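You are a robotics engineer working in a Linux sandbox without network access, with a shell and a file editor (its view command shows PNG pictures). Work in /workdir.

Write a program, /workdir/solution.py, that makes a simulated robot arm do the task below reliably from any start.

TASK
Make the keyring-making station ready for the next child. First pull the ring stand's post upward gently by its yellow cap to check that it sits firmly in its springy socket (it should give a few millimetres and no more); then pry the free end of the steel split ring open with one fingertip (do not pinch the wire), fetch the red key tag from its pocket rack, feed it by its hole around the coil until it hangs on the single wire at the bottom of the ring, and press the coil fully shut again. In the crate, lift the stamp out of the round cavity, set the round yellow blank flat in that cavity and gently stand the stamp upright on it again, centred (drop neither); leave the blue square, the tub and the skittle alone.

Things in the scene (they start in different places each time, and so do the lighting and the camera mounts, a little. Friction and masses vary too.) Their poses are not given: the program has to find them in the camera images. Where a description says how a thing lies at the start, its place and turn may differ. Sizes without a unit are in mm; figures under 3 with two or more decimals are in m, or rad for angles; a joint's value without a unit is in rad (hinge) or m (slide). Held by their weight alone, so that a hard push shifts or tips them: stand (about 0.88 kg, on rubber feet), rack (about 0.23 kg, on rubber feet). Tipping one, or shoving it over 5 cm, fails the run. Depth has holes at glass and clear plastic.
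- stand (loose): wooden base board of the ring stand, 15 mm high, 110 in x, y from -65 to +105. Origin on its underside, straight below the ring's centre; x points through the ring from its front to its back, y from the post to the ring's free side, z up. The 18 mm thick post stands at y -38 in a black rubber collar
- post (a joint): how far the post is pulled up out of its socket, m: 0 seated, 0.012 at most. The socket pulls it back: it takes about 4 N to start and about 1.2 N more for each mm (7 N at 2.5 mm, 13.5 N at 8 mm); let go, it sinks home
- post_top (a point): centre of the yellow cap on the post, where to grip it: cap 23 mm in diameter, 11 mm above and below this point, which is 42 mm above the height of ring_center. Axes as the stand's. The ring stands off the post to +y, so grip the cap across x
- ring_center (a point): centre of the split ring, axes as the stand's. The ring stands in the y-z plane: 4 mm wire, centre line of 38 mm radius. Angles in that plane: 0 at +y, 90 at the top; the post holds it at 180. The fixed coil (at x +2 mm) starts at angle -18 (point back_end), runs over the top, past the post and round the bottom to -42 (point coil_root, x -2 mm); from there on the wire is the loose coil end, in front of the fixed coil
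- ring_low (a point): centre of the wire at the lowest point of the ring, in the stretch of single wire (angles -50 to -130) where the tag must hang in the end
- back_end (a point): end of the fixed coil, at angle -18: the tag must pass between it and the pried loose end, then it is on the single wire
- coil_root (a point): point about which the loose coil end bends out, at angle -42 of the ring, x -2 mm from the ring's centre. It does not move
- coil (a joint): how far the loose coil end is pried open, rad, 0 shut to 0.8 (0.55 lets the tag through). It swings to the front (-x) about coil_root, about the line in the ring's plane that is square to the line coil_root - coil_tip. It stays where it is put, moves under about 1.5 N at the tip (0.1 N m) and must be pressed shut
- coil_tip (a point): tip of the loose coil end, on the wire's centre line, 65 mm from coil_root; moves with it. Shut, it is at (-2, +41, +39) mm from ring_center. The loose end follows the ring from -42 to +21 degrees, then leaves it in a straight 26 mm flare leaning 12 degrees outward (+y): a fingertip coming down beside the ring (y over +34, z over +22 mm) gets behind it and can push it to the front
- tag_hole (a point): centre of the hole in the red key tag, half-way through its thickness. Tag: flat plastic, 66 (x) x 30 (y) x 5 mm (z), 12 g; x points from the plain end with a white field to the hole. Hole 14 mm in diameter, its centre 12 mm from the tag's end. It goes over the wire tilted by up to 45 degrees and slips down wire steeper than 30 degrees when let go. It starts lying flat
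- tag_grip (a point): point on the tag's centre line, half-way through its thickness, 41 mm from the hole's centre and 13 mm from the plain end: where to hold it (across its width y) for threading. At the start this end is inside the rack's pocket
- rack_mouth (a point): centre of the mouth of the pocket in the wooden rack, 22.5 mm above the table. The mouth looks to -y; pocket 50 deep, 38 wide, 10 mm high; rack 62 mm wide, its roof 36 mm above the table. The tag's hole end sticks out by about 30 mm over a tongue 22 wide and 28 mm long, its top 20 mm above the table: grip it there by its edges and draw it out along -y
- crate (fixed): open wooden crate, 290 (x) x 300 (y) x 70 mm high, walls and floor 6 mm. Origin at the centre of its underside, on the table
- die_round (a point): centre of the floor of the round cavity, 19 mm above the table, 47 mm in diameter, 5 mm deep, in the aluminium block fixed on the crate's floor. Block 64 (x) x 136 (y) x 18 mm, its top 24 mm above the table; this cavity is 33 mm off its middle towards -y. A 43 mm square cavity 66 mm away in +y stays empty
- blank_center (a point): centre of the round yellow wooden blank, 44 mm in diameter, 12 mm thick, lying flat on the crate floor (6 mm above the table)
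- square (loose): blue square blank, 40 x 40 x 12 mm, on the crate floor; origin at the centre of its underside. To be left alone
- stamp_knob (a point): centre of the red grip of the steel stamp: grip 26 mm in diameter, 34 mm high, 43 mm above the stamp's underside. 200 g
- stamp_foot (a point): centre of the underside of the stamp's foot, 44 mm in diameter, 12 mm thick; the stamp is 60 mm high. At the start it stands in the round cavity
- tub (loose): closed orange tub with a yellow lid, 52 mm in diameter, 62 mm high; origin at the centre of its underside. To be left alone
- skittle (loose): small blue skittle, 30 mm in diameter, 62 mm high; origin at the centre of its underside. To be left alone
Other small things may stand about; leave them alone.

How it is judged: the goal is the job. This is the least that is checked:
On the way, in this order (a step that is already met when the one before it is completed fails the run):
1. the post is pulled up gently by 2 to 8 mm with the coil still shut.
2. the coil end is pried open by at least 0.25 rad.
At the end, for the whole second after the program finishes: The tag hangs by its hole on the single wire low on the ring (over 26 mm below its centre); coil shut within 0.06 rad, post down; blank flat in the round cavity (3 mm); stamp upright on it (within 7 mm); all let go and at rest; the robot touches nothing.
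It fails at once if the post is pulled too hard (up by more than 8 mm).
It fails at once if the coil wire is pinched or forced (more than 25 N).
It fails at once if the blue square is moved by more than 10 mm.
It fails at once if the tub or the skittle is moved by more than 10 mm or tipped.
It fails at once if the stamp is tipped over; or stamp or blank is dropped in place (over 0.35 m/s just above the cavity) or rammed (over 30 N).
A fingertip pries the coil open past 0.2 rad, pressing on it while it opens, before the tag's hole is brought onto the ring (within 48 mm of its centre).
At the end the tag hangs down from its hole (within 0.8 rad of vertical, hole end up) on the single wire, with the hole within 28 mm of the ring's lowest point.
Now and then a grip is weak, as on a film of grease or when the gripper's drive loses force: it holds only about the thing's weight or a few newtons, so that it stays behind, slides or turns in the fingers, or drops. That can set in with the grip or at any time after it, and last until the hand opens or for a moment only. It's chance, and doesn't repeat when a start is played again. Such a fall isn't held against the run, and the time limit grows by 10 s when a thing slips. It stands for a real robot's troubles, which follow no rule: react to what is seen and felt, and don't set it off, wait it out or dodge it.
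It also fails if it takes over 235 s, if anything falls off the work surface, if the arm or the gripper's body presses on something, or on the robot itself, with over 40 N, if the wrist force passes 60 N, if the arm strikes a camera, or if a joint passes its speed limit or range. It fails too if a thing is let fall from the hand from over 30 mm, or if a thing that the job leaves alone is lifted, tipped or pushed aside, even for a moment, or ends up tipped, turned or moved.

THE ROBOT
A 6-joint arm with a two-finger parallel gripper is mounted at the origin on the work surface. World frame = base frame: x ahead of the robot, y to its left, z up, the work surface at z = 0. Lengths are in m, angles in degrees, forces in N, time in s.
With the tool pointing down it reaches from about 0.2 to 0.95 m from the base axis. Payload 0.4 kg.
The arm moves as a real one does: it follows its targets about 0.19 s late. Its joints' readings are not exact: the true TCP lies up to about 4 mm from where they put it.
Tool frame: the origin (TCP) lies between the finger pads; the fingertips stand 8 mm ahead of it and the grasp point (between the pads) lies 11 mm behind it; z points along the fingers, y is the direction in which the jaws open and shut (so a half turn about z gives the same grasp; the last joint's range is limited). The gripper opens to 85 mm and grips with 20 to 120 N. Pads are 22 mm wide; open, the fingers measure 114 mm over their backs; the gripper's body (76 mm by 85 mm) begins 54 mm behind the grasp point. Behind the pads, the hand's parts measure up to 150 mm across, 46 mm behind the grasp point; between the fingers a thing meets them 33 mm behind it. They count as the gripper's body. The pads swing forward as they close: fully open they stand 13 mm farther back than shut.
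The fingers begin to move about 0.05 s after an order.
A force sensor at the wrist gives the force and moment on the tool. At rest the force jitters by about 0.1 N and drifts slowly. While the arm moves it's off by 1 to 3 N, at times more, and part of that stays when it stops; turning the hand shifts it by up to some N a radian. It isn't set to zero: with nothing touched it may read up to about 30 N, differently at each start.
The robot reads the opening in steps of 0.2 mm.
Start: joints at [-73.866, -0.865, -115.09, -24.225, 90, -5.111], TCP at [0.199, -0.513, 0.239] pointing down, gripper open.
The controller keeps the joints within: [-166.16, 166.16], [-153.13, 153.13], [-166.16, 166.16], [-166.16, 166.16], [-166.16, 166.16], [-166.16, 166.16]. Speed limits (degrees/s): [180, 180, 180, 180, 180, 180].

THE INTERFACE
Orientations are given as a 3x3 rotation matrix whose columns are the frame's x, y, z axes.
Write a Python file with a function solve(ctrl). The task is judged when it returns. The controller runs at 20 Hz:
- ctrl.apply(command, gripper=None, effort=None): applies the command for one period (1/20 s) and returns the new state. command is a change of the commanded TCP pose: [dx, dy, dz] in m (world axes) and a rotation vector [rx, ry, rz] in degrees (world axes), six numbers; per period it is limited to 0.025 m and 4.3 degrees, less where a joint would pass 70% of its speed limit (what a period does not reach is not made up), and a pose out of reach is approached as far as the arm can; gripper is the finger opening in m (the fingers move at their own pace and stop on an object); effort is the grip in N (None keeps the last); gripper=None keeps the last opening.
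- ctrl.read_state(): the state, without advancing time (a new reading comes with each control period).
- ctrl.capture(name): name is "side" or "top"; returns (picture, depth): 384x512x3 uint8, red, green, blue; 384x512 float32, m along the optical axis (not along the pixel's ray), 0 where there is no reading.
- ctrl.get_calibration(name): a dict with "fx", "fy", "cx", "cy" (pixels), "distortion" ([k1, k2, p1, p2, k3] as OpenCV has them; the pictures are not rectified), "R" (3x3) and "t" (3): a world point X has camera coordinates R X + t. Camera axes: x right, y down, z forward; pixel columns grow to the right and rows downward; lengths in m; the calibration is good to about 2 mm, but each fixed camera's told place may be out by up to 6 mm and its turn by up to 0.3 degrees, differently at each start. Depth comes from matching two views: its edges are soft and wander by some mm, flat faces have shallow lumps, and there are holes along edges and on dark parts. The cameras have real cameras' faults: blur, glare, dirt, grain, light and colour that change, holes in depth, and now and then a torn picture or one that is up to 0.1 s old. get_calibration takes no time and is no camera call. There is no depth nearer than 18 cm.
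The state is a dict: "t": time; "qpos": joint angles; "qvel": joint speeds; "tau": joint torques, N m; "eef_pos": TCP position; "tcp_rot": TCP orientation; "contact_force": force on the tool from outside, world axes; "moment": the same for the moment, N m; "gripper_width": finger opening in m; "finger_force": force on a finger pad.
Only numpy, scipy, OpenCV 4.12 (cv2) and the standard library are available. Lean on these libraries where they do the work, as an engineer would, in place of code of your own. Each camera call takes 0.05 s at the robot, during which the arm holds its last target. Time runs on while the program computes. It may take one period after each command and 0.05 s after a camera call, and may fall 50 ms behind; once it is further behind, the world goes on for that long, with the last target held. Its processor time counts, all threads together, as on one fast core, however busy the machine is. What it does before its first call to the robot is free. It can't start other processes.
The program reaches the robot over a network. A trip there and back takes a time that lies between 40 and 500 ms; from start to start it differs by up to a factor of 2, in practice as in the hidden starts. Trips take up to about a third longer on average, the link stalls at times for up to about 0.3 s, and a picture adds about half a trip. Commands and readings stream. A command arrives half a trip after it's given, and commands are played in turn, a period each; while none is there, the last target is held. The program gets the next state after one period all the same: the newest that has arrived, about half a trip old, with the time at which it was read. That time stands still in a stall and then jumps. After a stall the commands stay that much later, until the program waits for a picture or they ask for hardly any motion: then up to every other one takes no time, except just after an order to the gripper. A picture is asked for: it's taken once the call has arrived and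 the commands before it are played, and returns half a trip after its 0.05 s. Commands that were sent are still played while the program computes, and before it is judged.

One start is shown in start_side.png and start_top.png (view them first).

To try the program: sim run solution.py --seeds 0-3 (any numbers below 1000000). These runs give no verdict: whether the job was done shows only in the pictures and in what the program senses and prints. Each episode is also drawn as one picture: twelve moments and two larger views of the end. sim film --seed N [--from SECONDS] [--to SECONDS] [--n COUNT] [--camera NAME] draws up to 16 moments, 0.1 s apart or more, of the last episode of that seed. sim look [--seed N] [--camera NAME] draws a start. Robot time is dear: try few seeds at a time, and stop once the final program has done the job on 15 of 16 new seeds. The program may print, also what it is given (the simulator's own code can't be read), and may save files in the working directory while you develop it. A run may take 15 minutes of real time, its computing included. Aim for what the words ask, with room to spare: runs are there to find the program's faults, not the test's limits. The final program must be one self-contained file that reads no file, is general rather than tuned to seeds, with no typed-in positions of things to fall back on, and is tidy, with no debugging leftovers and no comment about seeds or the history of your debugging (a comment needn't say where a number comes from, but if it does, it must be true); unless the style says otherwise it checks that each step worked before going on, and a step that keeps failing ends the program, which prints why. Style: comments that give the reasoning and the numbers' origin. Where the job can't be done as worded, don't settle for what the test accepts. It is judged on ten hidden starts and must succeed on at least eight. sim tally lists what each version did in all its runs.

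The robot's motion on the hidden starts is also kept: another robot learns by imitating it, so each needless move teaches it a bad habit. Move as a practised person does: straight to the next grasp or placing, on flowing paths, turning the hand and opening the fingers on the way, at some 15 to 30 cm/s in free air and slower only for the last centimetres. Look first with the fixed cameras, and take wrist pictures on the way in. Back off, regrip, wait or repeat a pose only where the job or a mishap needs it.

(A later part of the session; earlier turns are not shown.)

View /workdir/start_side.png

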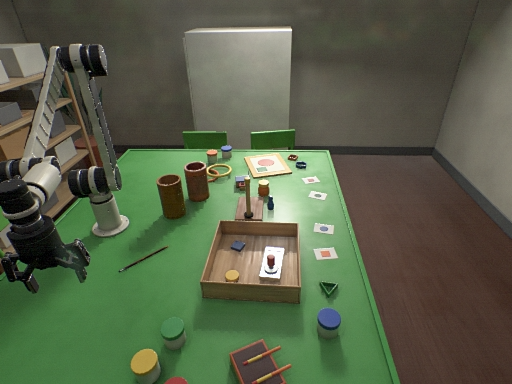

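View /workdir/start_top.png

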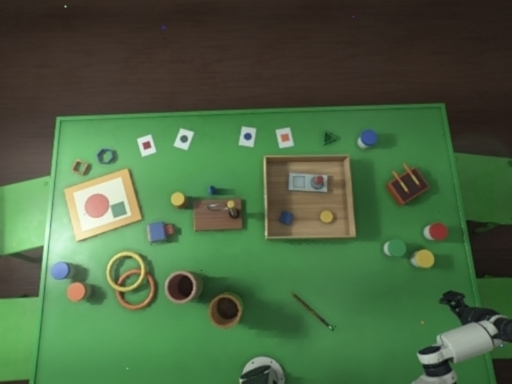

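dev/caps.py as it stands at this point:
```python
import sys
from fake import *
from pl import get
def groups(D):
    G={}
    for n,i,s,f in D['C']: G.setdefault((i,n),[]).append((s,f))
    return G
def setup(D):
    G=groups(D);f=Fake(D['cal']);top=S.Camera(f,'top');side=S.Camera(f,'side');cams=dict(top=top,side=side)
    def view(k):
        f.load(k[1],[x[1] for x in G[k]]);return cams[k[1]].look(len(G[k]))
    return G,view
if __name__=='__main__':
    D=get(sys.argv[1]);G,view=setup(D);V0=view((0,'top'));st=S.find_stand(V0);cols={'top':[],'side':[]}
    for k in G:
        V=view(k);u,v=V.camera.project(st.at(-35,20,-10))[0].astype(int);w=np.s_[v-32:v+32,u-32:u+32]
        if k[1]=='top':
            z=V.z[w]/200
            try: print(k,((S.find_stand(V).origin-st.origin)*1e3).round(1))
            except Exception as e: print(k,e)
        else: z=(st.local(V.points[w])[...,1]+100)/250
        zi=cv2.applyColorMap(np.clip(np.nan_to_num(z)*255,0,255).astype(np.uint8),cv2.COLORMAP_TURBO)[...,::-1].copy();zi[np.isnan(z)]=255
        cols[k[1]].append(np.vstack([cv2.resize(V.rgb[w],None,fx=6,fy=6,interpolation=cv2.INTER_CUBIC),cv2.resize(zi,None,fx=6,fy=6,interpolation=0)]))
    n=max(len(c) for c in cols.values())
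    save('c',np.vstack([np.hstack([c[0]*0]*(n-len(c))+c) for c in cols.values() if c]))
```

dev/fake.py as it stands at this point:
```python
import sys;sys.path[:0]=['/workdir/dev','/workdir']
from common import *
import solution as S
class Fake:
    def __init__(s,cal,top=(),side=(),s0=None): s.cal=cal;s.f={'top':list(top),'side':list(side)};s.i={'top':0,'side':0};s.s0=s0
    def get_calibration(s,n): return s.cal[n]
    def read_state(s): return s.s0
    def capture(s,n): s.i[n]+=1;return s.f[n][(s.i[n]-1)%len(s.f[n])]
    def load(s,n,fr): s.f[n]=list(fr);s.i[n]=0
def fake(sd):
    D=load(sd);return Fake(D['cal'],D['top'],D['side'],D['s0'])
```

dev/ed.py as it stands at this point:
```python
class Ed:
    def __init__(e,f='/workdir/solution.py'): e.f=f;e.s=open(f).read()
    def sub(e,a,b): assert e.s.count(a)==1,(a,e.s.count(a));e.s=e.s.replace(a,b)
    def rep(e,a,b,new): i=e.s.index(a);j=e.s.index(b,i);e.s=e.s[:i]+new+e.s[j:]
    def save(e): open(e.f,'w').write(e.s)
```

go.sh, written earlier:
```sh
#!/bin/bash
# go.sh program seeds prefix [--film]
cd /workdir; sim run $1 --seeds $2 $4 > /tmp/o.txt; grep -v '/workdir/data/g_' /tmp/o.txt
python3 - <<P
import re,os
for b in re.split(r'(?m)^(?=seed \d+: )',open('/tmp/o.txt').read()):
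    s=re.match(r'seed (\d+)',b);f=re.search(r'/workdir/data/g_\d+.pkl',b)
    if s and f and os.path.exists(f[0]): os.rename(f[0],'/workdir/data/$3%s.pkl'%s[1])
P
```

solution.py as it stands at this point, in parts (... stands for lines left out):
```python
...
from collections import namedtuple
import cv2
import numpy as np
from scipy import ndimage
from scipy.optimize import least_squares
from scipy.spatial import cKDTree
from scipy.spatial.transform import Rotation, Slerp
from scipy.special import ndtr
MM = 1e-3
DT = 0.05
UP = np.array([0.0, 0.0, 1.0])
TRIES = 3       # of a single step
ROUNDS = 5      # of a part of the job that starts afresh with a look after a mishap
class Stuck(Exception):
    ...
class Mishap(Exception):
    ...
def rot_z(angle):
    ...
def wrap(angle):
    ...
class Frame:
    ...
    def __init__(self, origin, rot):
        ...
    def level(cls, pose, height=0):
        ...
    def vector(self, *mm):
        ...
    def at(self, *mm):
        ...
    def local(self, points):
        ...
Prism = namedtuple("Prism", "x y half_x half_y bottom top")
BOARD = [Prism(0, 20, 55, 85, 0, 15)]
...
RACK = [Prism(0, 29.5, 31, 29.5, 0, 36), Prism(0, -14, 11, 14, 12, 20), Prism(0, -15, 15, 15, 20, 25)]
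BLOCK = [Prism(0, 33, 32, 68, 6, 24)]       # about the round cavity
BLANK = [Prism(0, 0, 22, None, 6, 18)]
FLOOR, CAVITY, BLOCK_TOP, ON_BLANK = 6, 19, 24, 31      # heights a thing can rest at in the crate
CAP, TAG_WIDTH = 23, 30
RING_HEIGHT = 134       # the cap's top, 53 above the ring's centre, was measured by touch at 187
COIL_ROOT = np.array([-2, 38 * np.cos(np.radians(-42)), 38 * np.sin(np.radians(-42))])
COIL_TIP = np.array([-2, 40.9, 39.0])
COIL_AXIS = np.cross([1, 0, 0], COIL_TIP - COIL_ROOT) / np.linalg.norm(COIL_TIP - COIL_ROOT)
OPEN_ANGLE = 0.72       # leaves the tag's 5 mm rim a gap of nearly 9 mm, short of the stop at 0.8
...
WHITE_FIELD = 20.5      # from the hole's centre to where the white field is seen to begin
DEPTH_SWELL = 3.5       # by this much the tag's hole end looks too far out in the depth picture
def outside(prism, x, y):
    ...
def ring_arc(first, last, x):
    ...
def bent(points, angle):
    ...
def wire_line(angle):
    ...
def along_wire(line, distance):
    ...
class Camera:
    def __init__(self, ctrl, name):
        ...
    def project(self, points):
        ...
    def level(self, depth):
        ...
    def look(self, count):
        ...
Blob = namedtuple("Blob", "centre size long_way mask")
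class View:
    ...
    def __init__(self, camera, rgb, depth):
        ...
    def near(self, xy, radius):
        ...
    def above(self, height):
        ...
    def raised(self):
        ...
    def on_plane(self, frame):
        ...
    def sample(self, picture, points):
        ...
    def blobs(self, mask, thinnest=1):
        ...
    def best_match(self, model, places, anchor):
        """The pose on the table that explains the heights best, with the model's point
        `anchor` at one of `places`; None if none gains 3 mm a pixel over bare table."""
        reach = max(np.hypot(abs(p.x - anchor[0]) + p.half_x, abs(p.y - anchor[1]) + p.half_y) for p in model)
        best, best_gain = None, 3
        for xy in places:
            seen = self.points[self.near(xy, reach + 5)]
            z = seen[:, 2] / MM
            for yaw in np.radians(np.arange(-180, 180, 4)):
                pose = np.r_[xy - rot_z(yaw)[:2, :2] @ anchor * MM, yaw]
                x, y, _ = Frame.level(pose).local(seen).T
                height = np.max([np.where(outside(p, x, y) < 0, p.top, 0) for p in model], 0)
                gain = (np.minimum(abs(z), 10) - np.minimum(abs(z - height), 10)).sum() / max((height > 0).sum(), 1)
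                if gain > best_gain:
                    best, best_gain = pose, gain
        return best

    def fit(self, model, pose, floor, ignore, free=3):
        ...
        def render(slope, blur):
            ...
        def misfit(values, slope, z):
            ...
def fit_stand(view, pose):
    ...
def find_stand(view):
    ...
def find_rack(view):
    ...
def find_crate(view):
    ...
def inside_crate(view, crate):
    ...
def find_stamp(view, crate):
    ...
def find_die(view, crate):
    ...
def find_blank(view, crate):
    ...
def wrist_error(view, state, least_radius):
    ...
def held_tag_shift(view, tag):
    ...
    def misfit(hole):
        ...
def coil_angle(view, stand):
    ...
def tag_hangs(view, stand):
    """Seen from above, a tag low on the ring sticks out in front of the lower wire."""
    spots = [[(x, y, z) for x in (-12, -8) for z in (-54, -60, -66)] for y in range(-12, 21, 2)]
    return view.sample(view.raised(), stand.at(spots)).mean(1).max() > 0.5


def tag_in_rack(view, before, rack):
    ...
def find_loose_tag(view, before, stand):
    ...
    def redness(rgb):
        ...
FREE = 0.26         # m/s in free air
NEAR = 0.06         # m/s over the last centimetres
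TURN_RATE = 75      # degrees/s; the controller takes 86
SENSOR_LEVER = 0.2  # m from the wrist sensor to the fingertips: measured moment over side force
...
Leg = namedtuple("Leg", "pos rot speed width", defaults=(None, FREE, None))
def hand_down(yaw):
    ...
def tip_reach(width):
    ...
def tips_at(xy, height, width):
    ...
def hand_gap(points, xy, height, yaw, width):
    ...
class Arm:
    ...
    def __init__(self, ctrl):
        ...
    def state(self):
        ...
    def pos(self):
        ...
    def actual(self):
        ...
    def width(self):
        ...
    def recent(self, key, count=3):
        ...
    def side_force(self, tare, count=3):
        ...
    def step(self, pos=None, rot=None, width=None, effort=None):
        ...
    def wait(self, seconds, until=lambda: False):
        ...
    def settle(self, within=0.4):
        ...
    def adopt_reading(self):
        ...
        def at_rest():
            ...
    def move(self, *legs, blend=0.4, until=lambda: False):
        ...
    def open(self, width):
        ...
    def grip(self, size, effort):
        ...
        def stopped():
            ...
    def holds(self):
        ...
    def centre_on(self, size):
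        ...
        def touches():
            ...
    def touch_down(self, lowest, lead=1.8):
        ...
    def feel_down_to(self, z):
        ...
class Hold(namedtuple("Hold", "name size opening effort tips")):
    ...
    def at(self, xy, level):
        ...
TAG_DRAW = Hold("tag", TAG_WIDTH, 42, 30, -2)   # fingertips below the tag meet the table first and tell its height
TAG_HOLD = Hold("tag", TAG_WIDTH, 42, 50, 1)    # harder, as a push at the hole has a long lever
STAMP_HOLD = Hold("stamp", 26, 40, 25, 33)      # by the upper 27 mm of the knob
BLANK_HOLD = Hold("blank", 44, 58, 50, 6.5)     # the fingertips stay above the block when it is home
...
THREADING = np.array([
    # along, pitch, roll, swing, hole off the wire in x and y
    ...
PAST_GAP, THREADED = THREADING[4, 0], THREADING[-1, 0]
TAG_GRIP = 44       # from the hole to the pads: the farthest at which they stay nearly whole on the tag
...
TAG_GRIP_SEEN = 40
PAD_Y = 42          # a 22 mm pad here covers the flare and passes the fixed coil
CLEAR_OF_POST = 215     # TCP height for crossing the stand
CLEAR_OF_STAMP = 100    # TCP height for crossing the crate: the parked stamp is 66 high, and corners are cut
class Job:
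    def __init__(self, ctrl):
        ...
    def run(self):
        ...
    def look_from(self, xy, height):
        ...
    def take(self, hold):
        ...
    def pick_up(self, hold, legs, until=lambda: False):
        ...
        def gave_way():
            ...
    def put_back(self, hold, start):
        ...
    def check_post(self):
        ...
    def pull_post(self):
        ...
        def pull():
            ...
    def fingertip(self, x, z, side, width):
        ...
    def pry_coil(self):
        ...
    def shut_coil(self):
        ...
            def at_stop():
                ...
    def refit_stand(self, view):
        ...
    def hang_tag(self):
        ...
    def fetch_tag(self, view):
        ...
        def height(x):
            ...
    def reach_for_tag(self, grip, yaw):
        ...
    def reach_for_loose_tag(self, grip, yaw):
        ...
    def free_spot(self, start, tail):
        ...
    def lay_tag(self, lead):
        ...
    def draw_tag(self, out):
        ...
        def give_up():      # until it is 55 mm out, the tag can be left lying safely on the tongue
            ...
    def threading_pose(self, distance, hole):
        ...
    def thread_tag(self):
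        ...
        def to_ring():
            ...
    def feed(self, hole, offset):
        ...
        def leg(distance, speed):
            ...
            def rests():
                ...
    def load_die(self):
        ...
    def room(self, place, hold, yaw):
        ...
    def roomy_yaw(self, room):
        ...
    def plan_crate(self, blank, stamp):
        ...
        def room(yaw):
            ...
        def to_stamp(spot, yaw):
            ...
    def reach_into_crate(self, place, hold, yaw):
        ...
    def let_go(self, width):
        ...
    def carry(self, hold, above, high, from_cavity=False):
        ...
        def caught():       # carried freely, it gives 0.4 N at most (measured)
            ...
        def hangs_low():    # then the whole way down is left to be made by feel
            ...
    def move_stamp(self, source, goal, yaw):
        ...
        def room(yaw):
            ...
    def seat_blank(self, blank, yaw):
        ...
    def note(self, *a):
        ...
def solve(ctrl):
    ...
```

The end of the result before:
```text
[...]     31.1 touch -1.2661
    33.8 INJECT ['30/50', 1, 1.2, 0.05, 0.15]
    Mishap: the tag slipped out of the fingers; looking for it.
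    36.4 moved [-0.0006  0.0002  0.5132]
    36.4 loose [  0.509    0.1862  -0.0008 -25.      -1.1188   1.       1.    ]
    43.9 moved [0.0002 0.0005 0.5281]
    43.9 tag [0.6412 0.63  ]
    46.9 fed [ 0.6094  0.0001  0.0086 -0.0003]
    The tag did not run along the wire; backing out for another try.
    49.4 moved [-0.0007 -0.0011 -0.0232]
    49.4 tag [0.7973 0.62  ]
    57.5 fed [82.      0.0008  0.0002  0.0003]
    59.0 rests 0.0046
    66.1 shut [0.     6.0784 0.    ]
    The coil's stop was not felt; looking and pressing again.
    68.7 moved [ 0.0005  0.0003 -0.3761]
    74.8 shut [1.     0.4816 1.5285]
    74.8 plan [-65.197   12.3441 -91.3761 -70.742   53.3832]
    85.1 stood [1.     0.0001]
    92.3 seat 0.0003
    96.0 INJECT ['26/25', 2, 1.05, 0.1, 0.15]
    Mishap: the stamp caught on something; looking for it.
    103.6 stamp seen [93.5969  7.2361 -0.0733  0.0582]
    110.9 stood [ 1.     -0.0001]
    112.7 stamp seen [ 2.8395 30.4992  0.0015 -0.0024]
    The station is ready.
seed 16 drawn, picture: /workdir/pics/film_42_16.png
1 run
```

```bash
cd /workdir/dev && cat > t18.py <<'E'
from caps import *
np.set_printoptions(precision=2,suppress=True,linewidth=220)
for n in sys.argv[1:]:
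    D=get(n);g=D['g'];t=g('t');ff=g('finger_force');p=g('eef_pos');w=g('gripper_width')*1e3
    k,i,e=[x for x in D['N'] if x[0]=='_shut'][0];sf=S.Frame.level(e['stand'],134)
    j0=np.flatnonzero((w>79)&(np.arange(len(w))>[x[1] for x in D['N'] if x[0]=='tag'][-1]))[0];j=j0+np.flatnonzero(ff[j0:]>.05)[0]
    def ang(q,side,W):
        q=sf.local(q+e['error']);x=q[0]+side*W/2;z=q[2]-S.tip_reach(W)*1e3
        best=None
        for a in np.arange(.3,.9,.005):
            L=S.wire_line(a);P=np.array([S.along_wire(L,d) for d in np.arange(0,30,.5)])
            if side<0: d=P[0,0]-2-x
            else: d=np.min(np.hypot(P[:,0]-x,P[:,2]-z))-2+(0 if np.interp(z,P[::-1,2],P[::-1,0])<x else -9)
            if best is None or abs(d)<best[0]: best=(abs(d),a)
        return best[1]
    ip=[x[1] for x in D['N'] if x[0]=='pried'][-1]
    print(n,'by shut touch %.3f'%ang((p[j]+p[j-1])/2,-1,80),'by pry end %.3f'%ang(p[ip-1],1,66),'seen',[round(float(x[2][1]),2) for x in D['N'] if x[0]=='tag'],'stop',[round(float(x[2][1]),1) for x in D['N'] if x[0]=='shut'])
E
python3 t18.py r6 r7 r8 r9 f10 f11 r12 r13 r14 r15 f16
```

```text
r6 by shut touch 0.685 by pry end 0.470 seen [0.74] stop [1.9]
r7 by shut touch 0.720 by pry end 0.490 seen [0.72] stop [-0.1]
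r8 by shut touch 0.695 by pry end 0.480 seen [0.71] stop [0.3]
r9 by shut touch 0.740 by pry end 0.510 seen [0.78] stop [-0.1]
f10 by shut touch 0.705 by pry end 0.700 seen [0.68] stop [-0.3]
f11 by shut touch 0.705 by pry end 0.710 seen [0.71, 0.7] stop [1.0]
r12 by shut touch 0.690 by pry end 0.465 seen [0.69] stop [0.4]
r13 by shut touch 0.705 by pry end 0.480 seen [0.68] stop [0.2]
r14 by shut touch 0.690 by pry end 0.705 seen [0.72] stop [0.4]
r15 by shut touch 0.665 by pry end 0.455 seen [0.68] stop [1.5]
f16 by shut touch 0.670 by pry end 0.680 seen [0.63, 0.62] stop [6.1, 0.5]
```

```bash
cd /workdir/dev && cat grab.py t7.py; cat > t19.py <<'E'
from caps import *
def score(view,stand):
    spots=[[(x,y,z) for x in(-12,-8) for z in(-54,-60,-66)] for y in range(-12,21,2)]
    return view.sample(view.raised(),stand.at(spots)).mean(1).max()
for n in sys.argv[1:]:
    D=get(n);G,view=setup(D);V0=view((0,'top'));out=[]
    for k in list(G)[2:]:
        e=([v for kk,i,v in D['N'] if kk[0]=='_' and i>=k[0]] or [D['N'][-1][2]])[0]
        out.append('%.0f:%.2f'%(G[k][0][0]['t'],score(view(k),S.Frame.level(e['stand'],134))))
    print(n,*out)
E
python3 t19.py r6 r7 r8 r9 f10 f11 r12 r13 r14 r15 f16
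```

```text
import numpy as np, pickle, os, time
def solve(ctrl):
    out={'cal':{n:ctrl.get_calibration(n) for n in('top','side')},'top':[],'side':[],'t':[]}
    out['s0']=ctrl.read_state()
    for i in range(4):
        for n in('top','side'):
            out[n].append(ctrl.capture(n)); out['t'].append(ctrl.read_state()['t'])
    nm='/workdir/data/g_%d.pkl'%int(abs(out['cal']['top']['t'][0])*1e6)
    print(nm,out['t'][-1])
    pickle.dump(out,open(nm,'wb'))
from fake import *
import time
np.set_printoptions(precision=1,suppress=True,linewidth=200)
S.Job.note=lambda s,k,v:print('   ',k,np.round(v,1))
for sd in range(12):
    f=fake(sd);t=time.process_time();j=S.Job(f);t=time.process_time()-t
    p=lambda F:np.r_[F.origin[:2]*1e3,F.yaw*57.3]
    st=S.find_stamp(j.scene,j.crate)
    t1=time.process_time();j.plan_crate(j.scene,j.blank,(j.die.origin[:2],19));t2=time.process_time();j.free_spot(j.rack.at(0,-60,0),(0,.04));t3=time.process_time()
    print(sd,'%.2f %.2f %.2f'%(t,t2-t1,t3-t2),p(j.stand),p(j.rack),p(j.die),j.blank[0]*1e3,j.blank[1],'stamp',(st[0]-j.die.origin[:2])*1e3,round(st[1],1),S.tag_hangs(j.scene,j.stand),S.tag_in_rack(j.scene,j.scene,j.rack),S.coil_angle(j.scene,j.stand))
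r6 27:0.00 36:0.00 46:0.97 73:0.88 100:0.85 109:0.92
r7 25:0.00 35:1.00 55:0.87 83:0.87
r8 26:0.00 36:1.00 68:0.98
r9 25:0.00 35:0.57 66:0.99
f10 21:0.00 38:0.00 45:0.00 52:1.00 105:0.93
f11 22:0.00 34:0.00 42:0.00 45:0.00 53:0.00 60:0.99 93:0.91 121:0.94
r12 25:0.00 35:1.00 69:0.89
r13 27:0.00 38:1.00 73:0.87
r14 26:0.00 36:1.00 69:0.91
r15 26:0.00 36:1.00 71:0.95
f16 37:0.00 44:0.00 50:0.00 60:1.00 69:0.84 104:0.97 113:1.00
```

```bash
cd /workdir/dev && sed -i 's/stand.at(spots)).mean(1).max() > 0.5/stand.at(spots)).mean(1).max() > 0.4/' ../solution.py && cat > grab2.py <<'E'
import pickle
def solve(ctrl):
    out={'cal':{n:ctrl.get_calibration(n) for n in('top','side')},'side':[],'s0':ctrl.read_state()}
    out['top']=[ctrl.capture('top') for i in range(6)]
    nm='/workdir/data/g_%d.pkl'%int(abs(out['cal']['top']['t'][0])*1e7);print(nm);pickle.dump(out,open(nm,'wb'))
E
./go.sh dev/grab2.py 100-123 s | tail -1; cat > t20.py <<'E'
from fake import *
import time
np.set_printoptions(precision=1,suppress=True,linewidth=200)
plans={}
S.Job.note=lambda s,k,v:plans.update(v=np.round(v,1))
tiles=[]
for sd in range(100,124):
    f=fake(sd)
    try: j=S.Job(f)
    except Exception as e: print(sd,'FAIL',repr(e));continue
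    V=j.scene;p=lambda F:np.r_[F.origin[:2]*1e3,F.yaw*57.3];st=S.find_stamp(V,j.crate);stamp=(j.die.origin[:2],19)
    solid=V.near(j.crate.origin,260)&(V.smooth>13)&(abs(V.z-60)<47);j.in_the_way=V.points[solid&~(V.near(stamp[0],30)&(V.z>27))]
    t=time.process_time();yaw,park=j.plan_crate(j.blank,stamp);t=time.process_time()-t
    drawn=j.rack.at(0,-61,0);spot=j.free_spot(drawn,j.rack.vector(0,43,0)[:2])
    print(sd,f.i['top'],'%.2f'%t,p(j.stand),p(j.rack),'stamp',(st[0]-stamp[0])*1e3,round(st[1],1),'blank',j.blank[1],'plan',plans['v'],'room %.0f %.0f'%(j.room(park,S.STAMP_HOLD,yaw),j.room(stamp,S.STAMP_HOLD,yaw)),'spot',(spot-drawn[:2])*1e3,S.tag_hangs(V,j.stand))
    sc=2;im=cv2.resize(np.clip(V.rgb*110/V.rgb[150:260,130:380].mean(),0,255).astype(np.uint8),None,fx=sc,fy=sc,interpolation=cv2.INTER_CUBIC)
    def poly(P,c): cv2.polylines(im,[((V.camera.project(P)+.5)*sc-.5).round().astype(np.int32)],True,c,1,cv2.LINE_AA)
    box=lambda F,b,z:F.at([(b.x+a*b.half_x,b.y+c*b.half_y,z) for a,c in((1,1),(1,-1),(-1,-1),(-1,1))])
    a=np.linspace(0,6.3,20);circ=lambda xy,r,z:np.c_[xy[0]+r*1e-3*np.cos(a),xy[1]+r*1e-3*np.sin(a),0*a+z*1e-3]
    poly(box(j.stand,S.BOARD[0],-119),(0,255,255));poly(circ(j.stand.at(0,-38,0),12,187),(0,0,255))
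    for b in S.RACK[::2]: poly(box(j.rack,b,b.top),(255,255,0))
    poly(box(j.die,S.BLOCK[0],24),(255,0,255));poly(circ(j.blank[0],22,18),(255,0,0));poly(circ(park[0],22,6),(0,0,255));poly(circ(spot,15,0),(255,255,255))
    u,v=(V.camera.project([.57,0,0])[0]*sc).astype(int);im=im[v-130:v+130,u-230:u+230].copy();cv2.putText(im,str(sd),(3,14),0,.5,(255,255,255));tiles.append(im)
tiles+=[tiles[0]*0]*(-len(tiles)%4)
save('o',np.vstack([np.hstack(tiles[i:i+4]) for i in range(0,len(tiles),4)]))
E
python3 t20.py
```

View /workdir/pics/o.png

```text
24 run
100 6 0.05 [622.  117.9 -13. ] [486.3 260.1  13. ] stamp [-0.5 -0.4] 17.1 blank 6 plan [-103.    14.5  -79.   -69.4   73.3] room 34 27 spot [  0. -60.] False
101 6 0.02 [564.5  67.7   0.5] [459.1 299.9 -13. ] stamp [-0.2  0.4] 17.7 blank 6 plan [ -74.5   11.9 -100.4  -67.6   42. ] room 34 37 spot [  0. -60.] False
102 6 0.04 [563.4 120.3  -6.1] [432.  265.8  -2.5] stamp [-2.8  0.6] 17.6 blank 6 plan [-81.1  13.3 -65.2 -56.  -55.3] room 18 30 spot [  0. -60.] False
103 6 0.08 [617.1  92.9   7.6] [451.2 246.8  -3.6] stamp [-1.7 -0. ] 15.9 blank 6 plan [-37.4  16.2 -40.7   7.6 139.1] room 19 36 spot [ 30. -50.] False
104 6 0.02 [607.1  75.1 -10.7] [449.2 306.8  -3.7] stamp [-1.9  1.6] 17.7 blank 6 plan [-100.7   18.9 -100.8  -54.4  -57.7] room 19 38 spot [ 30. -50.] False
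105 6 0.02 [583.2  96.9  -2.1] [487.7 339.1   5.1] stamp [1.  0.3] 15.1 blank 6 plan [-62.1  13.3 -94.8   5.9 -67.7] room 14 31 spot [-10. -60.] False
106 6 0.06 [661.7 135.6  -1.8] [538.4 237.4 -14.6] stamp [-0.1  2.1] 17.6 blank 6 plan [-46.8  10.7 -76.5 -66.9  79. ] room 35 30 spot [-30. -50.] False
107 6 0.02 [606.1 163.7   4.2] [448.4 281.6  12.3] stamp [-0.4  0.7] 16.7 blank 6 plan [ -85.8   22.7 -103.8  -59.1  -48.2] room 30 42 spot [ 10. -60.] False
108 6 0.07 [626.2  67.2  -4.7] [415.  290.3  11.4] stamp [-0.3  0.7] 16.7 blank 6 plan [-49.7  11.  -63.  -70.8  93.1] room 39 30 spot [ 30. -50.] False
109 6 0.03 [587.7 165.8  -5.8] [443.  300.2  -2.3] stamp [-0.4  0.9] 17.8 blank 6 plan [-80.8  14.2 -94.1 -68.3  52.1] room 35 30 spot [ 30. -50.] False
110 6 0.02 [611.5 163.7  -1.4] [502.8 290.3  -4.6] stamp [1.6 1.2] 19.1 blank 6 plan [ -46.4   11.8 -107.3    2.8  -72.7] room 12 34 spot [-10. -60.] False
111 6 0.01 [585.1  90.4   1.3] [475.8 324.2   8.6] stamp [-0.8  0.9] 18.8 blank 6 plan [ -88.7   12.9 -107.    -8.3  -72.5] room 31 46 spot [-10. -60.] False
112 6 0.01 [594.7 110.7 -13.7] [473.3 296.3 -10. ] stamp [-1.1  0.6] 18.4 blank 6 plan [ -43.7   11.9 -109.4    3.5  -70.5] room 17 35 spot [ 10. -60.] False
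113 6 0.02 [573.2  34.5   1.4] [484.6 299.5 -19.1] stamp [0.3 0.6] 14.4 blank 6 plan [ -43.6   12.5 -109.5    0.7  -70.5] room 19 27 spot [  0. -60.] False
114 6 0.04 [634.1  41.4   3.9] [456.9 288.1  -8.3] stamp [-0.4 -0.1] 16.6 blank 6 plan [-71.1  13.3 -78.3 -87.9 -51. ] room 14 31 spot [ 10. -60.] False
115 6 0.02 [642.9 159.2   6.5] [433.6 263.6  -7.1] stamp [-1.8  0.2] 17.5 blank 6 plan [ -38.5   11.4 -107.7    9.7  -71.7] room 20 30 spot [ 70. -20.] False
116 6 0.02 [628.  122.1   9.9] [437.9 308.5  -5. ] stamp [-1.3  0.2] 16.2 blank 6 plan [ -80.1   16.8 -106.4    8.7  -68.8] room 27 33 spot [ 20. -60.] False
117 6 0.03 [618.3 146.1  -4.8] [498.7 273.9 -12.7] stamp [-1.9  1.9] 17.3 blank 6 plan [-79.8  12.7 -94.  -72.5  46.3] room 34 36 spot [  0. -60.] False
118 6 0.04 [669.7 109.9  -9. ] [523.  293.2   5.4] stamp [0.6 1. ] 18.2 blank 6 plan [-54.   15.7 -89.8 -64.3  63.3] room 39 31 spot [ 20. -60.] False
119 6 0.04 [620.6  78.1 -10.7] [452.1 262.1 -14.4] stamp [-0.6  0.1] 16.1 blank 6 plan [-100.7   17.3  -72.9  -72.3   79.1] room 38 38 spot [ 40. -50.] False
120 6 0.06 [604.7  56.3   2.3] [532.  267.  -12.9] stamp [-0.3  0.1] 16.9 blank 6 plan [-72.7  13.7 -51.5 -87.5 -44.5] room 10 29 spot [-30. -60.] False
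121 6 0.03 [544.5 130.    0.3] [444.7 298.9  -2.4] stamp [-1.6  1.7] 17.6 blank 6 plan [-89.7  21.7 -98.4 -65.5  48.7] room 35 39 spot [-20. -60.] False
122 6 0.02 [646.8  40.  -10.3] [ 461.   346.5 -168.6] stamp [-0.9 -0.3] 16.5 blank 6 plan [ -85.3   16.3 -104.5   12.9  -74.4] room 24 43 spot [-70. -80.] False
123 6 0.09 [602.1  80.6  -9.8] [431.5 267.  -18. ] stamp [2.1 0.8] 16.8 blank 6 plan [-39.8  14.6 -41.4   3.3 138.5] room 14 27 spot [ 40. -50.] False
```

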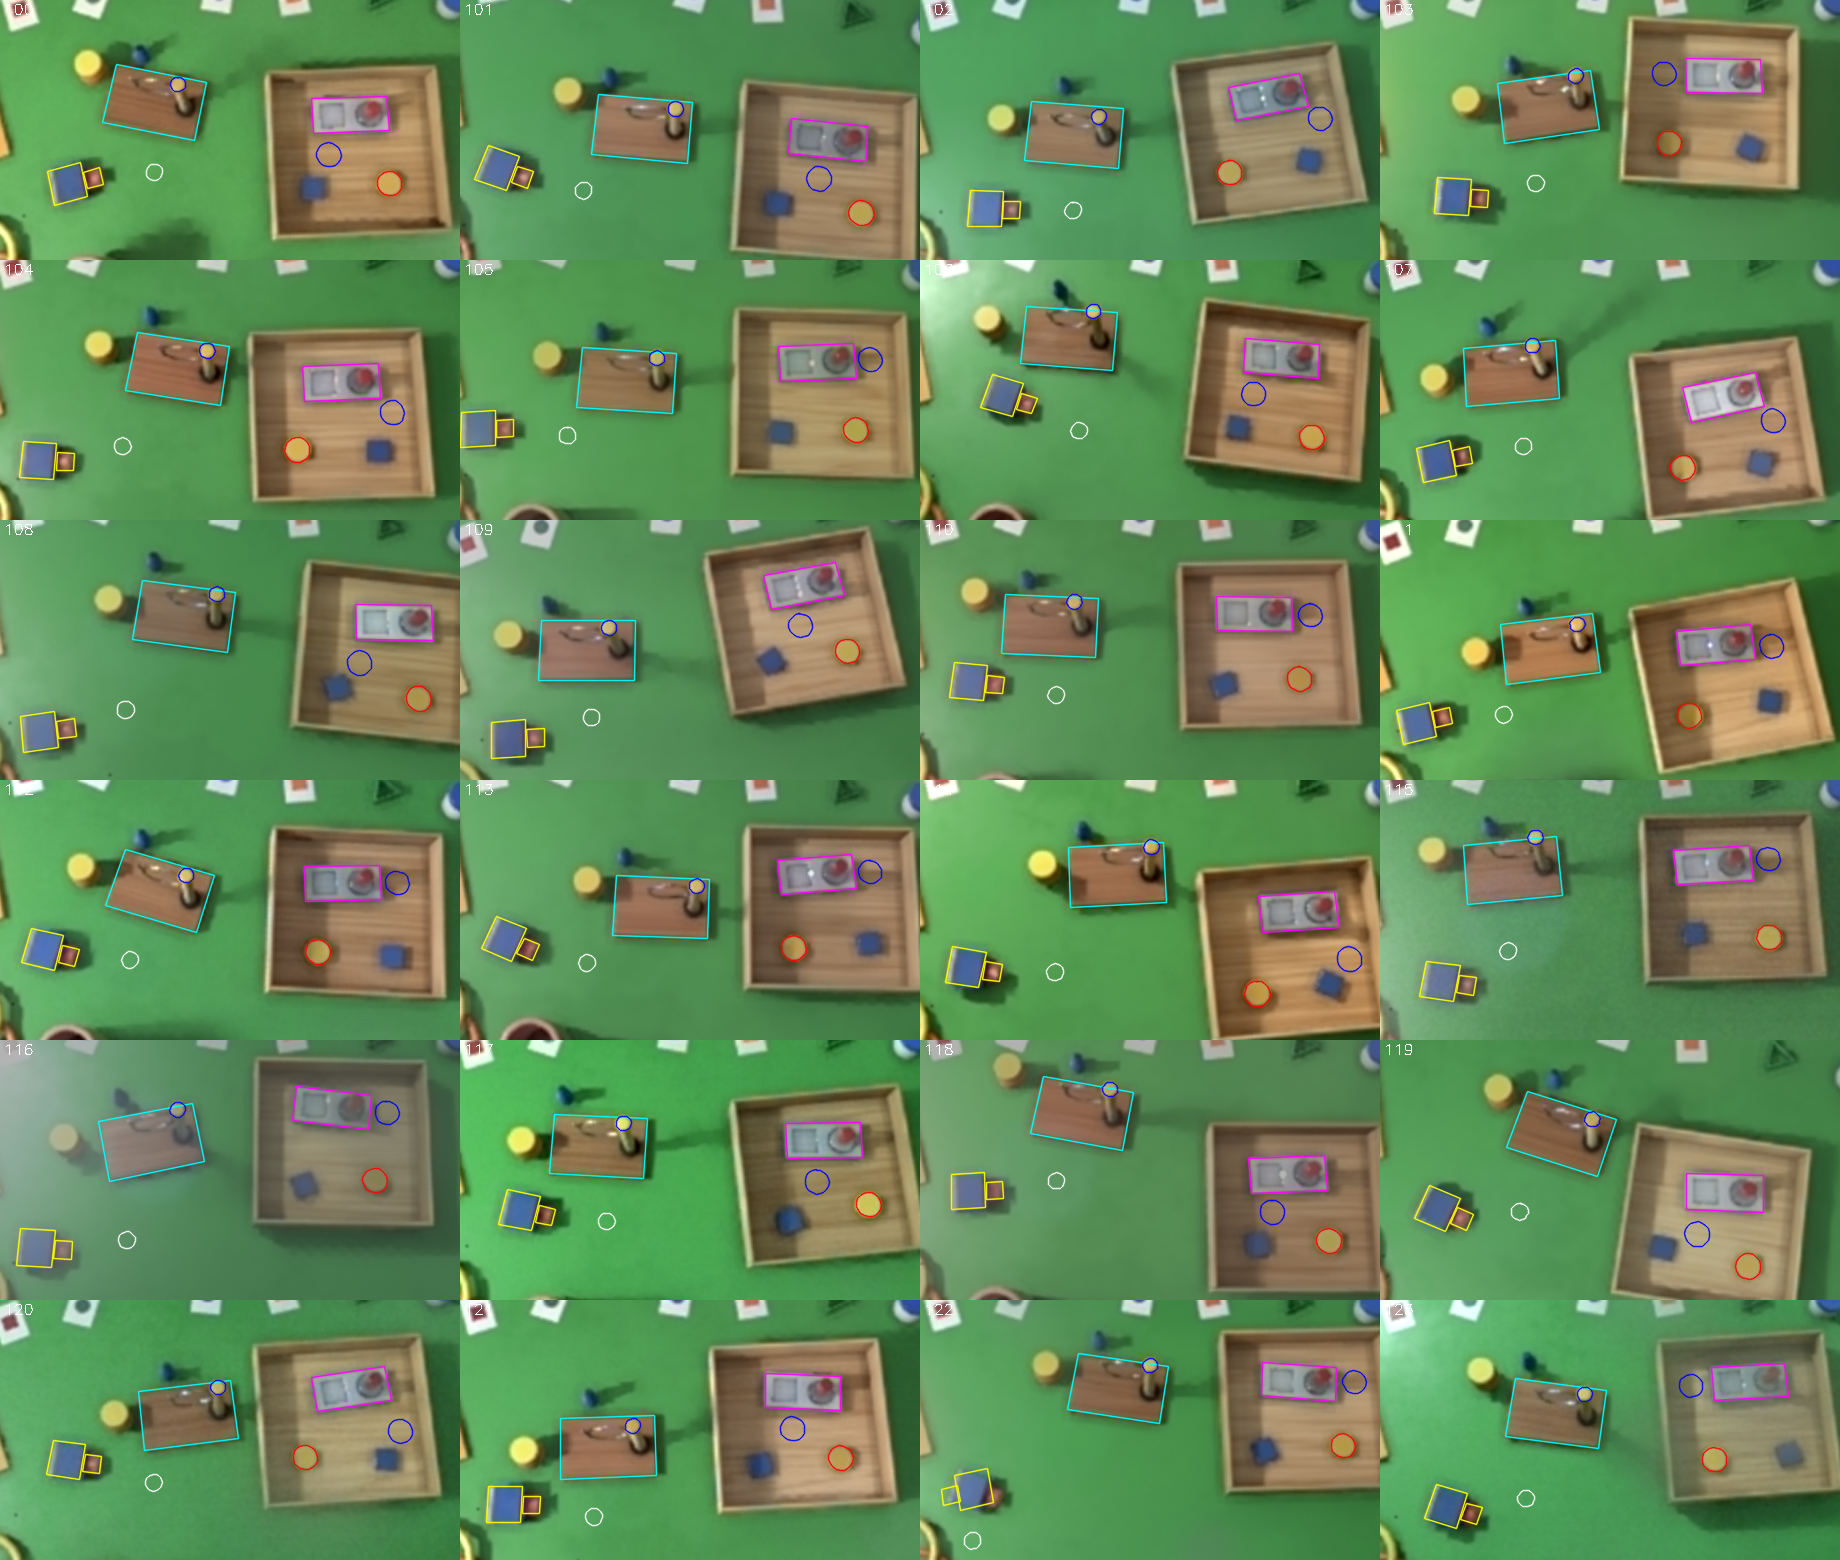

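```bash
cd /workdir/dev && cat > t21.py <<'E'
from fake import *
out=[]
for sd in (122,105,116,111,104):
    f=fake(sd);V=S.Camera(f,'top').look(6);r=S.find_rack(V)
    u,v=V.camera.project(r.at(0,25,20))[0].astype(int);w=np.s_[v-24:v+24,u-24:u+24];z=V.z[w]/45
    zi=cv2.applyColorMap(np.clip(np.nan_to_num(z)*255,0,255).astype(np.uint8),cv2.COLORMAP_TURBO)[...,::-1].copy();zi[np.isnan(z)]=255
    out.append(np.vstack([cv2.resize(V.rgb[w]*1.3,None,fx=7,fy=7,interpolation=cv2.INTER_CUBIC),cv2.resize(zi,None,fx=7,fy=7,interpolation=0)]))
    print(sd,[(b.centre.round(3),np.round(b.size)) for b in V.blobs(abs(V.smooth-36)<7,5) if b.size[0]>35 and b.size[1]<78])
save('c',np.hstack(out))
E
python3 t21.py
```

View /workdir/pics/c.png

```text
122 [(array([0.468, 0.322]), array([54., 54.]))]
105 [(array([0.485, 0.369]), array([54., 57.]))]
116 [(array([0.441, 0.339]), array([56., 58.]))]
111 [(array([0.474, 0.353]), array([54., 60.]))]
104 [(array([0.45 , 0.336]), array([53., 55.]))]
```

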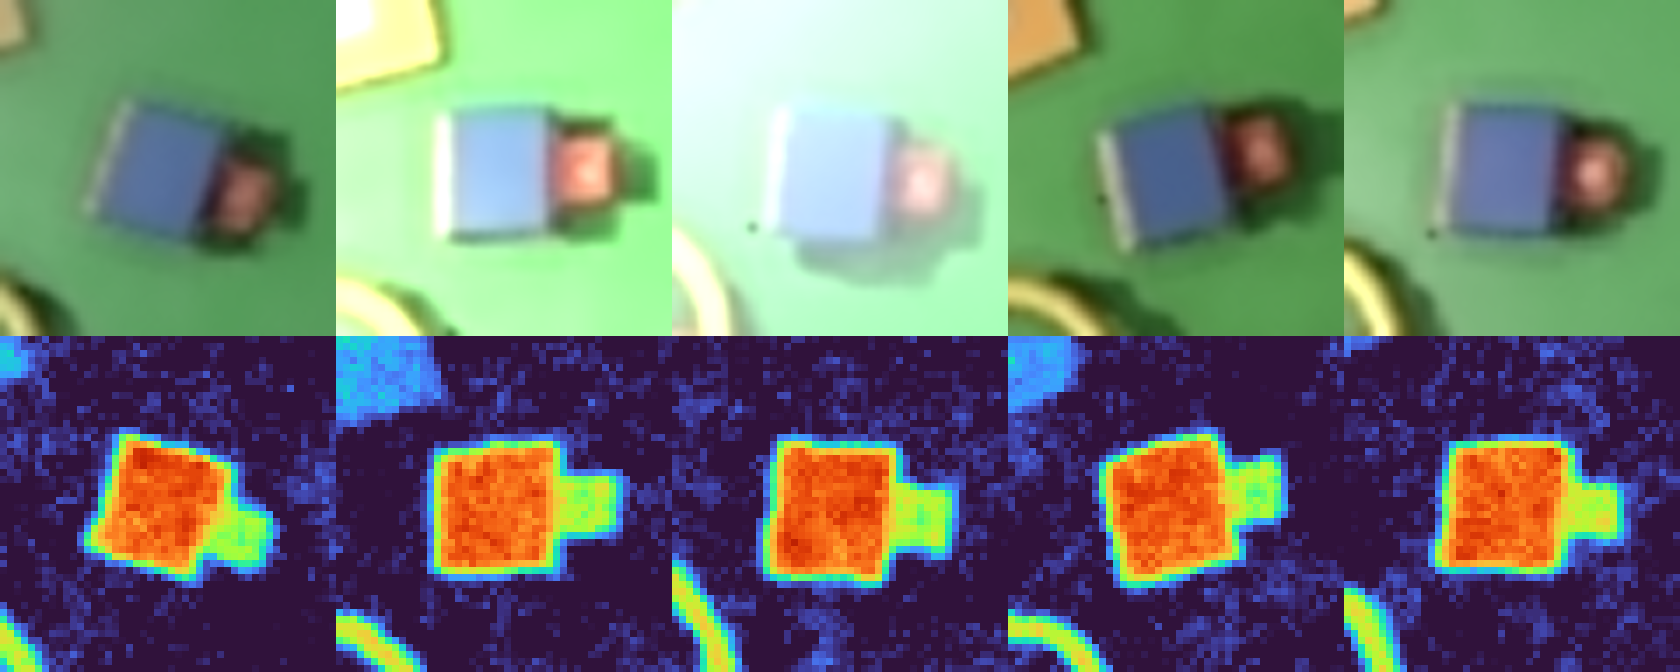

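```bash
cd /workdir/dev && python3 - <<'E'
from ed import Ed
e=Ed()
e.sub("best, best_gain = None, 3\n","best, best_gain = None, 0\n")
e.sub('''                gain = (np.minimum(abs(z), 10) - np.minimum(abs(z - height), 10)).sum() / max((height > 0).sum(), 1)
                if gain > best_gain:''','''                gain = (np.minimum(abs(z), 10) - np.minimum(abs(z - height), 10)).sum()
                if gain > max(best_gain, 3 * np.count_nonzero(height)):''')
e.save()
E
cat > t22.py <<'E'
from fake import *
MM=1e-3
def gains(V,model,xy,anchor):
    reach=max(np.hypot(abs(p.x-anchor[0])+p.half_x,abs(p.y-anchor[1])+p.half_y) for p in model);seen=V.points[V.near(xy,reach+5)];z=seen[:,2]/MM;o=[]
    for yaw in np.radians(np.arange(-180,180,4)):
        pose=np.r_[xy-S.rot_z(yaw)[:2,:2]@anchor*MM,yaw];x,y,_=S.Frame.level(pose).local(seen).T
        h=np.max([np.where(S.outside(p,x,y)<0,p.top,0) for p in model],0);o.append((yaw,(np.minimum(abs(z),10)-np.minimum(abs(z-h),10)).sum(),(h>0).sum()))
    o=np.array(o);k=o[:,1].argmax();far=abs(S.wrap(o[:,0]-o[k,0]))>.7
    return '%4.0f deg gain/px %.1f next %.2f'%(np.degrees(o[k,0]),o[k,1]/o[k,2],o[far,1].max()/o[k,1])
for sd in [*range(12),*range(100,124)]:
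    f=fake(sd);V=S.Camera(f,'top').look(6);r=S.find_rack(V);s=S.find_stand(V)
    roofs=[b.centre for b in V.blobs(abs(V.smooth-36)<7,5) if b.size[0]>35 and b.size[1]<78];caps=[b.centre for b in V.blobs(abs(V.smooth-182)<16) if b.size[1]<45]
    print(sd,'rack %.1f'%np.degrees(r.yaw),len(roofs),[gains(V,S.RACK,c,(0,29.5)) for c in roofs],'| stand %.1f'%np.degrees(s.yaw),len(caps),[gains(V,S.BOARD,c,(0,-38)) for c in caps if np.linalg.norm(c-s.origin[:2])<.06])
E
python3 t22.py
```

```text
0 rack 0.2 1 ['   4 deg gain/px 5.5 next 0.75'] | stand -14.0 2 [' -12 deg gain/px 5.8 next -0.01']
1 rack -5.2 1 ['  -8 deg gain/px 6.0 next 0.71'] | stand 10.4 1 ['   8 deg gain/px 6.2 next 0.05']
2 rack -18.8 1 [' -20 deg gain/px 6.4 next 0.70'] | stand -12.0 2 [' -12 deg gain/px 5.7 next -0.04']
3 rack -16.5 1 [' -12 deg gain/px 5.5 next 0.79'] | stand 0.6 1 ['   0 deg gain/px 6.0 next -0.01']
4 rack -16.9 1 [' -16 deg gain/px 4.9 next 0.72'] | stand -12.6 1 [' -12 deg gain/px 6.1 next 0.03']
5 rack -13.5 1 [' -16 deg gain/px 5.9 next 0.74'] | stand -6.7 1 ['  -8 deg gain/px 5.9 next 0.06']
6 rack -17.4 1 [' -16 deg gain/px 6.2 next 0.75'] | stand -4.1 1 ['  -4 deg gain/px 6.1 next 0.12']
7 rack 0.8 1 ['   0 deg gain/px 6.4 next 0.73'] | stand -8.8 1 [' -12 deg gain/px 6.0 next 0.06']
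8 rack -16.6 1 [' -16 deg gain/px 6.3 next 0.72'] | stand 5.9 1 ['   4 deg gain/px 5.8 next 0.03']
9 rack 7.9 1 ['  12 deg gain/px 5.4 next 0.82'] | stand 6.2 1 ['   4 deg gain/px 5.9 next 0.06']
10 rack 4.1 1 ['   8 deg gain/px 5.3 next 0.78'] | stand -11.3 1 [' -12 deg gain/px 5.7 next 0.02']
11 rack -20.5 1 [' -16 deg gain/px 5.9 next 0.81'] | stand -13.3 2 [' -16 deg gain/px 5.7 next 0.02']
100 rack 13.0 1 ['  20 deg gain/px 6.2 next 0.79'] | stand -13.0 1 [' -16 deg gain/px 6.1 next 0.06']
101 rack -13.0 1 [' -12 deg gain/px 5.8 next 0.74'] | stand 0.5 1 ['   0 deg gain/px 6.4 next 0.08']
102 rack -2.5 1 ['   4 deg gain/px 5.4 next 0.78'] | stand -6.1 1 ['  -8 deg gain/px 6.0 next 0.04']
103 rack -3.6 1 ['  -4 deg gain/px 6.1 next 0.75'] | stand 7.6 1 ['   8 deg gain/px 6.0 next 0.04']
104 rack -3.7 1 ['   0 deg gain/px 6.3 next 0.75'] | stand -10.7 1 [' -12 deg gain/px 6.0 next -0.01']
105 rack 5.1 1 ['   8 deg gain/px 6.2 next 0.74'] | stand -2.1 1 ['   0 deg gain/px 6.1 next 0.08']
106 rack -14.6 1 [' -12 deg gain/px 5.9 next 0.76'] | stand -1.8 1 ['   0 deg gain/px 5.8 next 0.14']
107 rack 12.3 1 ['  16 deg gain/px 6.4 next 0.71'] | stand 4.2 2 ['   4 deg gain/px 6.1 next 0.06']
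108 rack 11.4 1 ['  16 deg gain/px 6.5 next 0.72'] | stand -4.7 1 ['  -4 deg gain/px 6.1 next 0.00']
109 rack -2.2 1 ['   0 deg gain/px 5.6 next 0.86'] | stand -5.8 1 ['  -8 deg gain/px 6.1 next 0.09']
110 rack -4.6 1 ['   0 deg gain/px 6.3 next 0.73'] | stand -1.4 1 ['   0 deg gain/px 6.0 next 0.01']
111 rack 8.6 1 ['   8 deg gain/px 6.2 next 0.80'] | stand 1.4 1 ['   4 deg gain/px 6.1 next 0.07']
112 rack -10.0 1 ['  -8 deg gain/px 5.7 next 0.73'] | stand -13.7 1 [' -16 deg gain/px 6.3 next 0.06']
113 rack -19.1 1 [' -20 deg gain/px 5.8 next 0.81'] | stand 1.4 2 ['   4 deg gain/px 5.9 next -0.03']
114 rack -8.3 1 ['  -8 deg gain/px 5.8 next 0.72'] | stand 3.9 1 ['   4 deg gain/px 6.1 next 0.00']
115 rack -7.1 1 ['  -8 deg gain/px 6.2 next 0.77'] | stand 6.5 1 ['   4 deg gain/px 6.1 next 0.12']
116 rack -4.9 1 ['  -8 deg gain/px 6.5 next 0.73'] | stand 9.9 1 ['   8 deg gain/px 6.2 next 0.07']
117 rack -12.7 1 [' -12 deg gain/px 5.9 next 0.79'] | stand -4.8 1 ['  -4 deg gain/px 6.0 next 0.01']
118 rack 5.4 1 ['   8 deg gain/px 5.8 next 0.78'] | stand -9.0 1 [' -12 deg gain/px 6.1 next 0.11']
119 rack -14.4 1 [' -12 deg gain/px 5.2 next 0.79'] | stand -10.7 1 [' -12 deg gain/px 6.3 next 0.11']
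120 rack -12.9 1 [' -12 deg gain/px 6.1 next 0.74'] | stand 2.3 1 ['   0 deg gain/px 6.1 next 0.04']
121 rack -2.4 1 ['   0 deg gain/px 6.3 next 0.75'] | stand 0.3 2 ['   0 deg gain/px 6.4 next 0.01']
122 rack -19.0 1 [' -20 deg gain/px 4.8 next 0.89'] | stand -10.3 1 [' -12 deg gain/px 6.0 next 0.04']
123 rack -18.0 1 [' -16 deg gain/px 6.3 next 0.74'] | stand -9.8 1 [' -12 deg gain/px 6.0 next 0.03']
```

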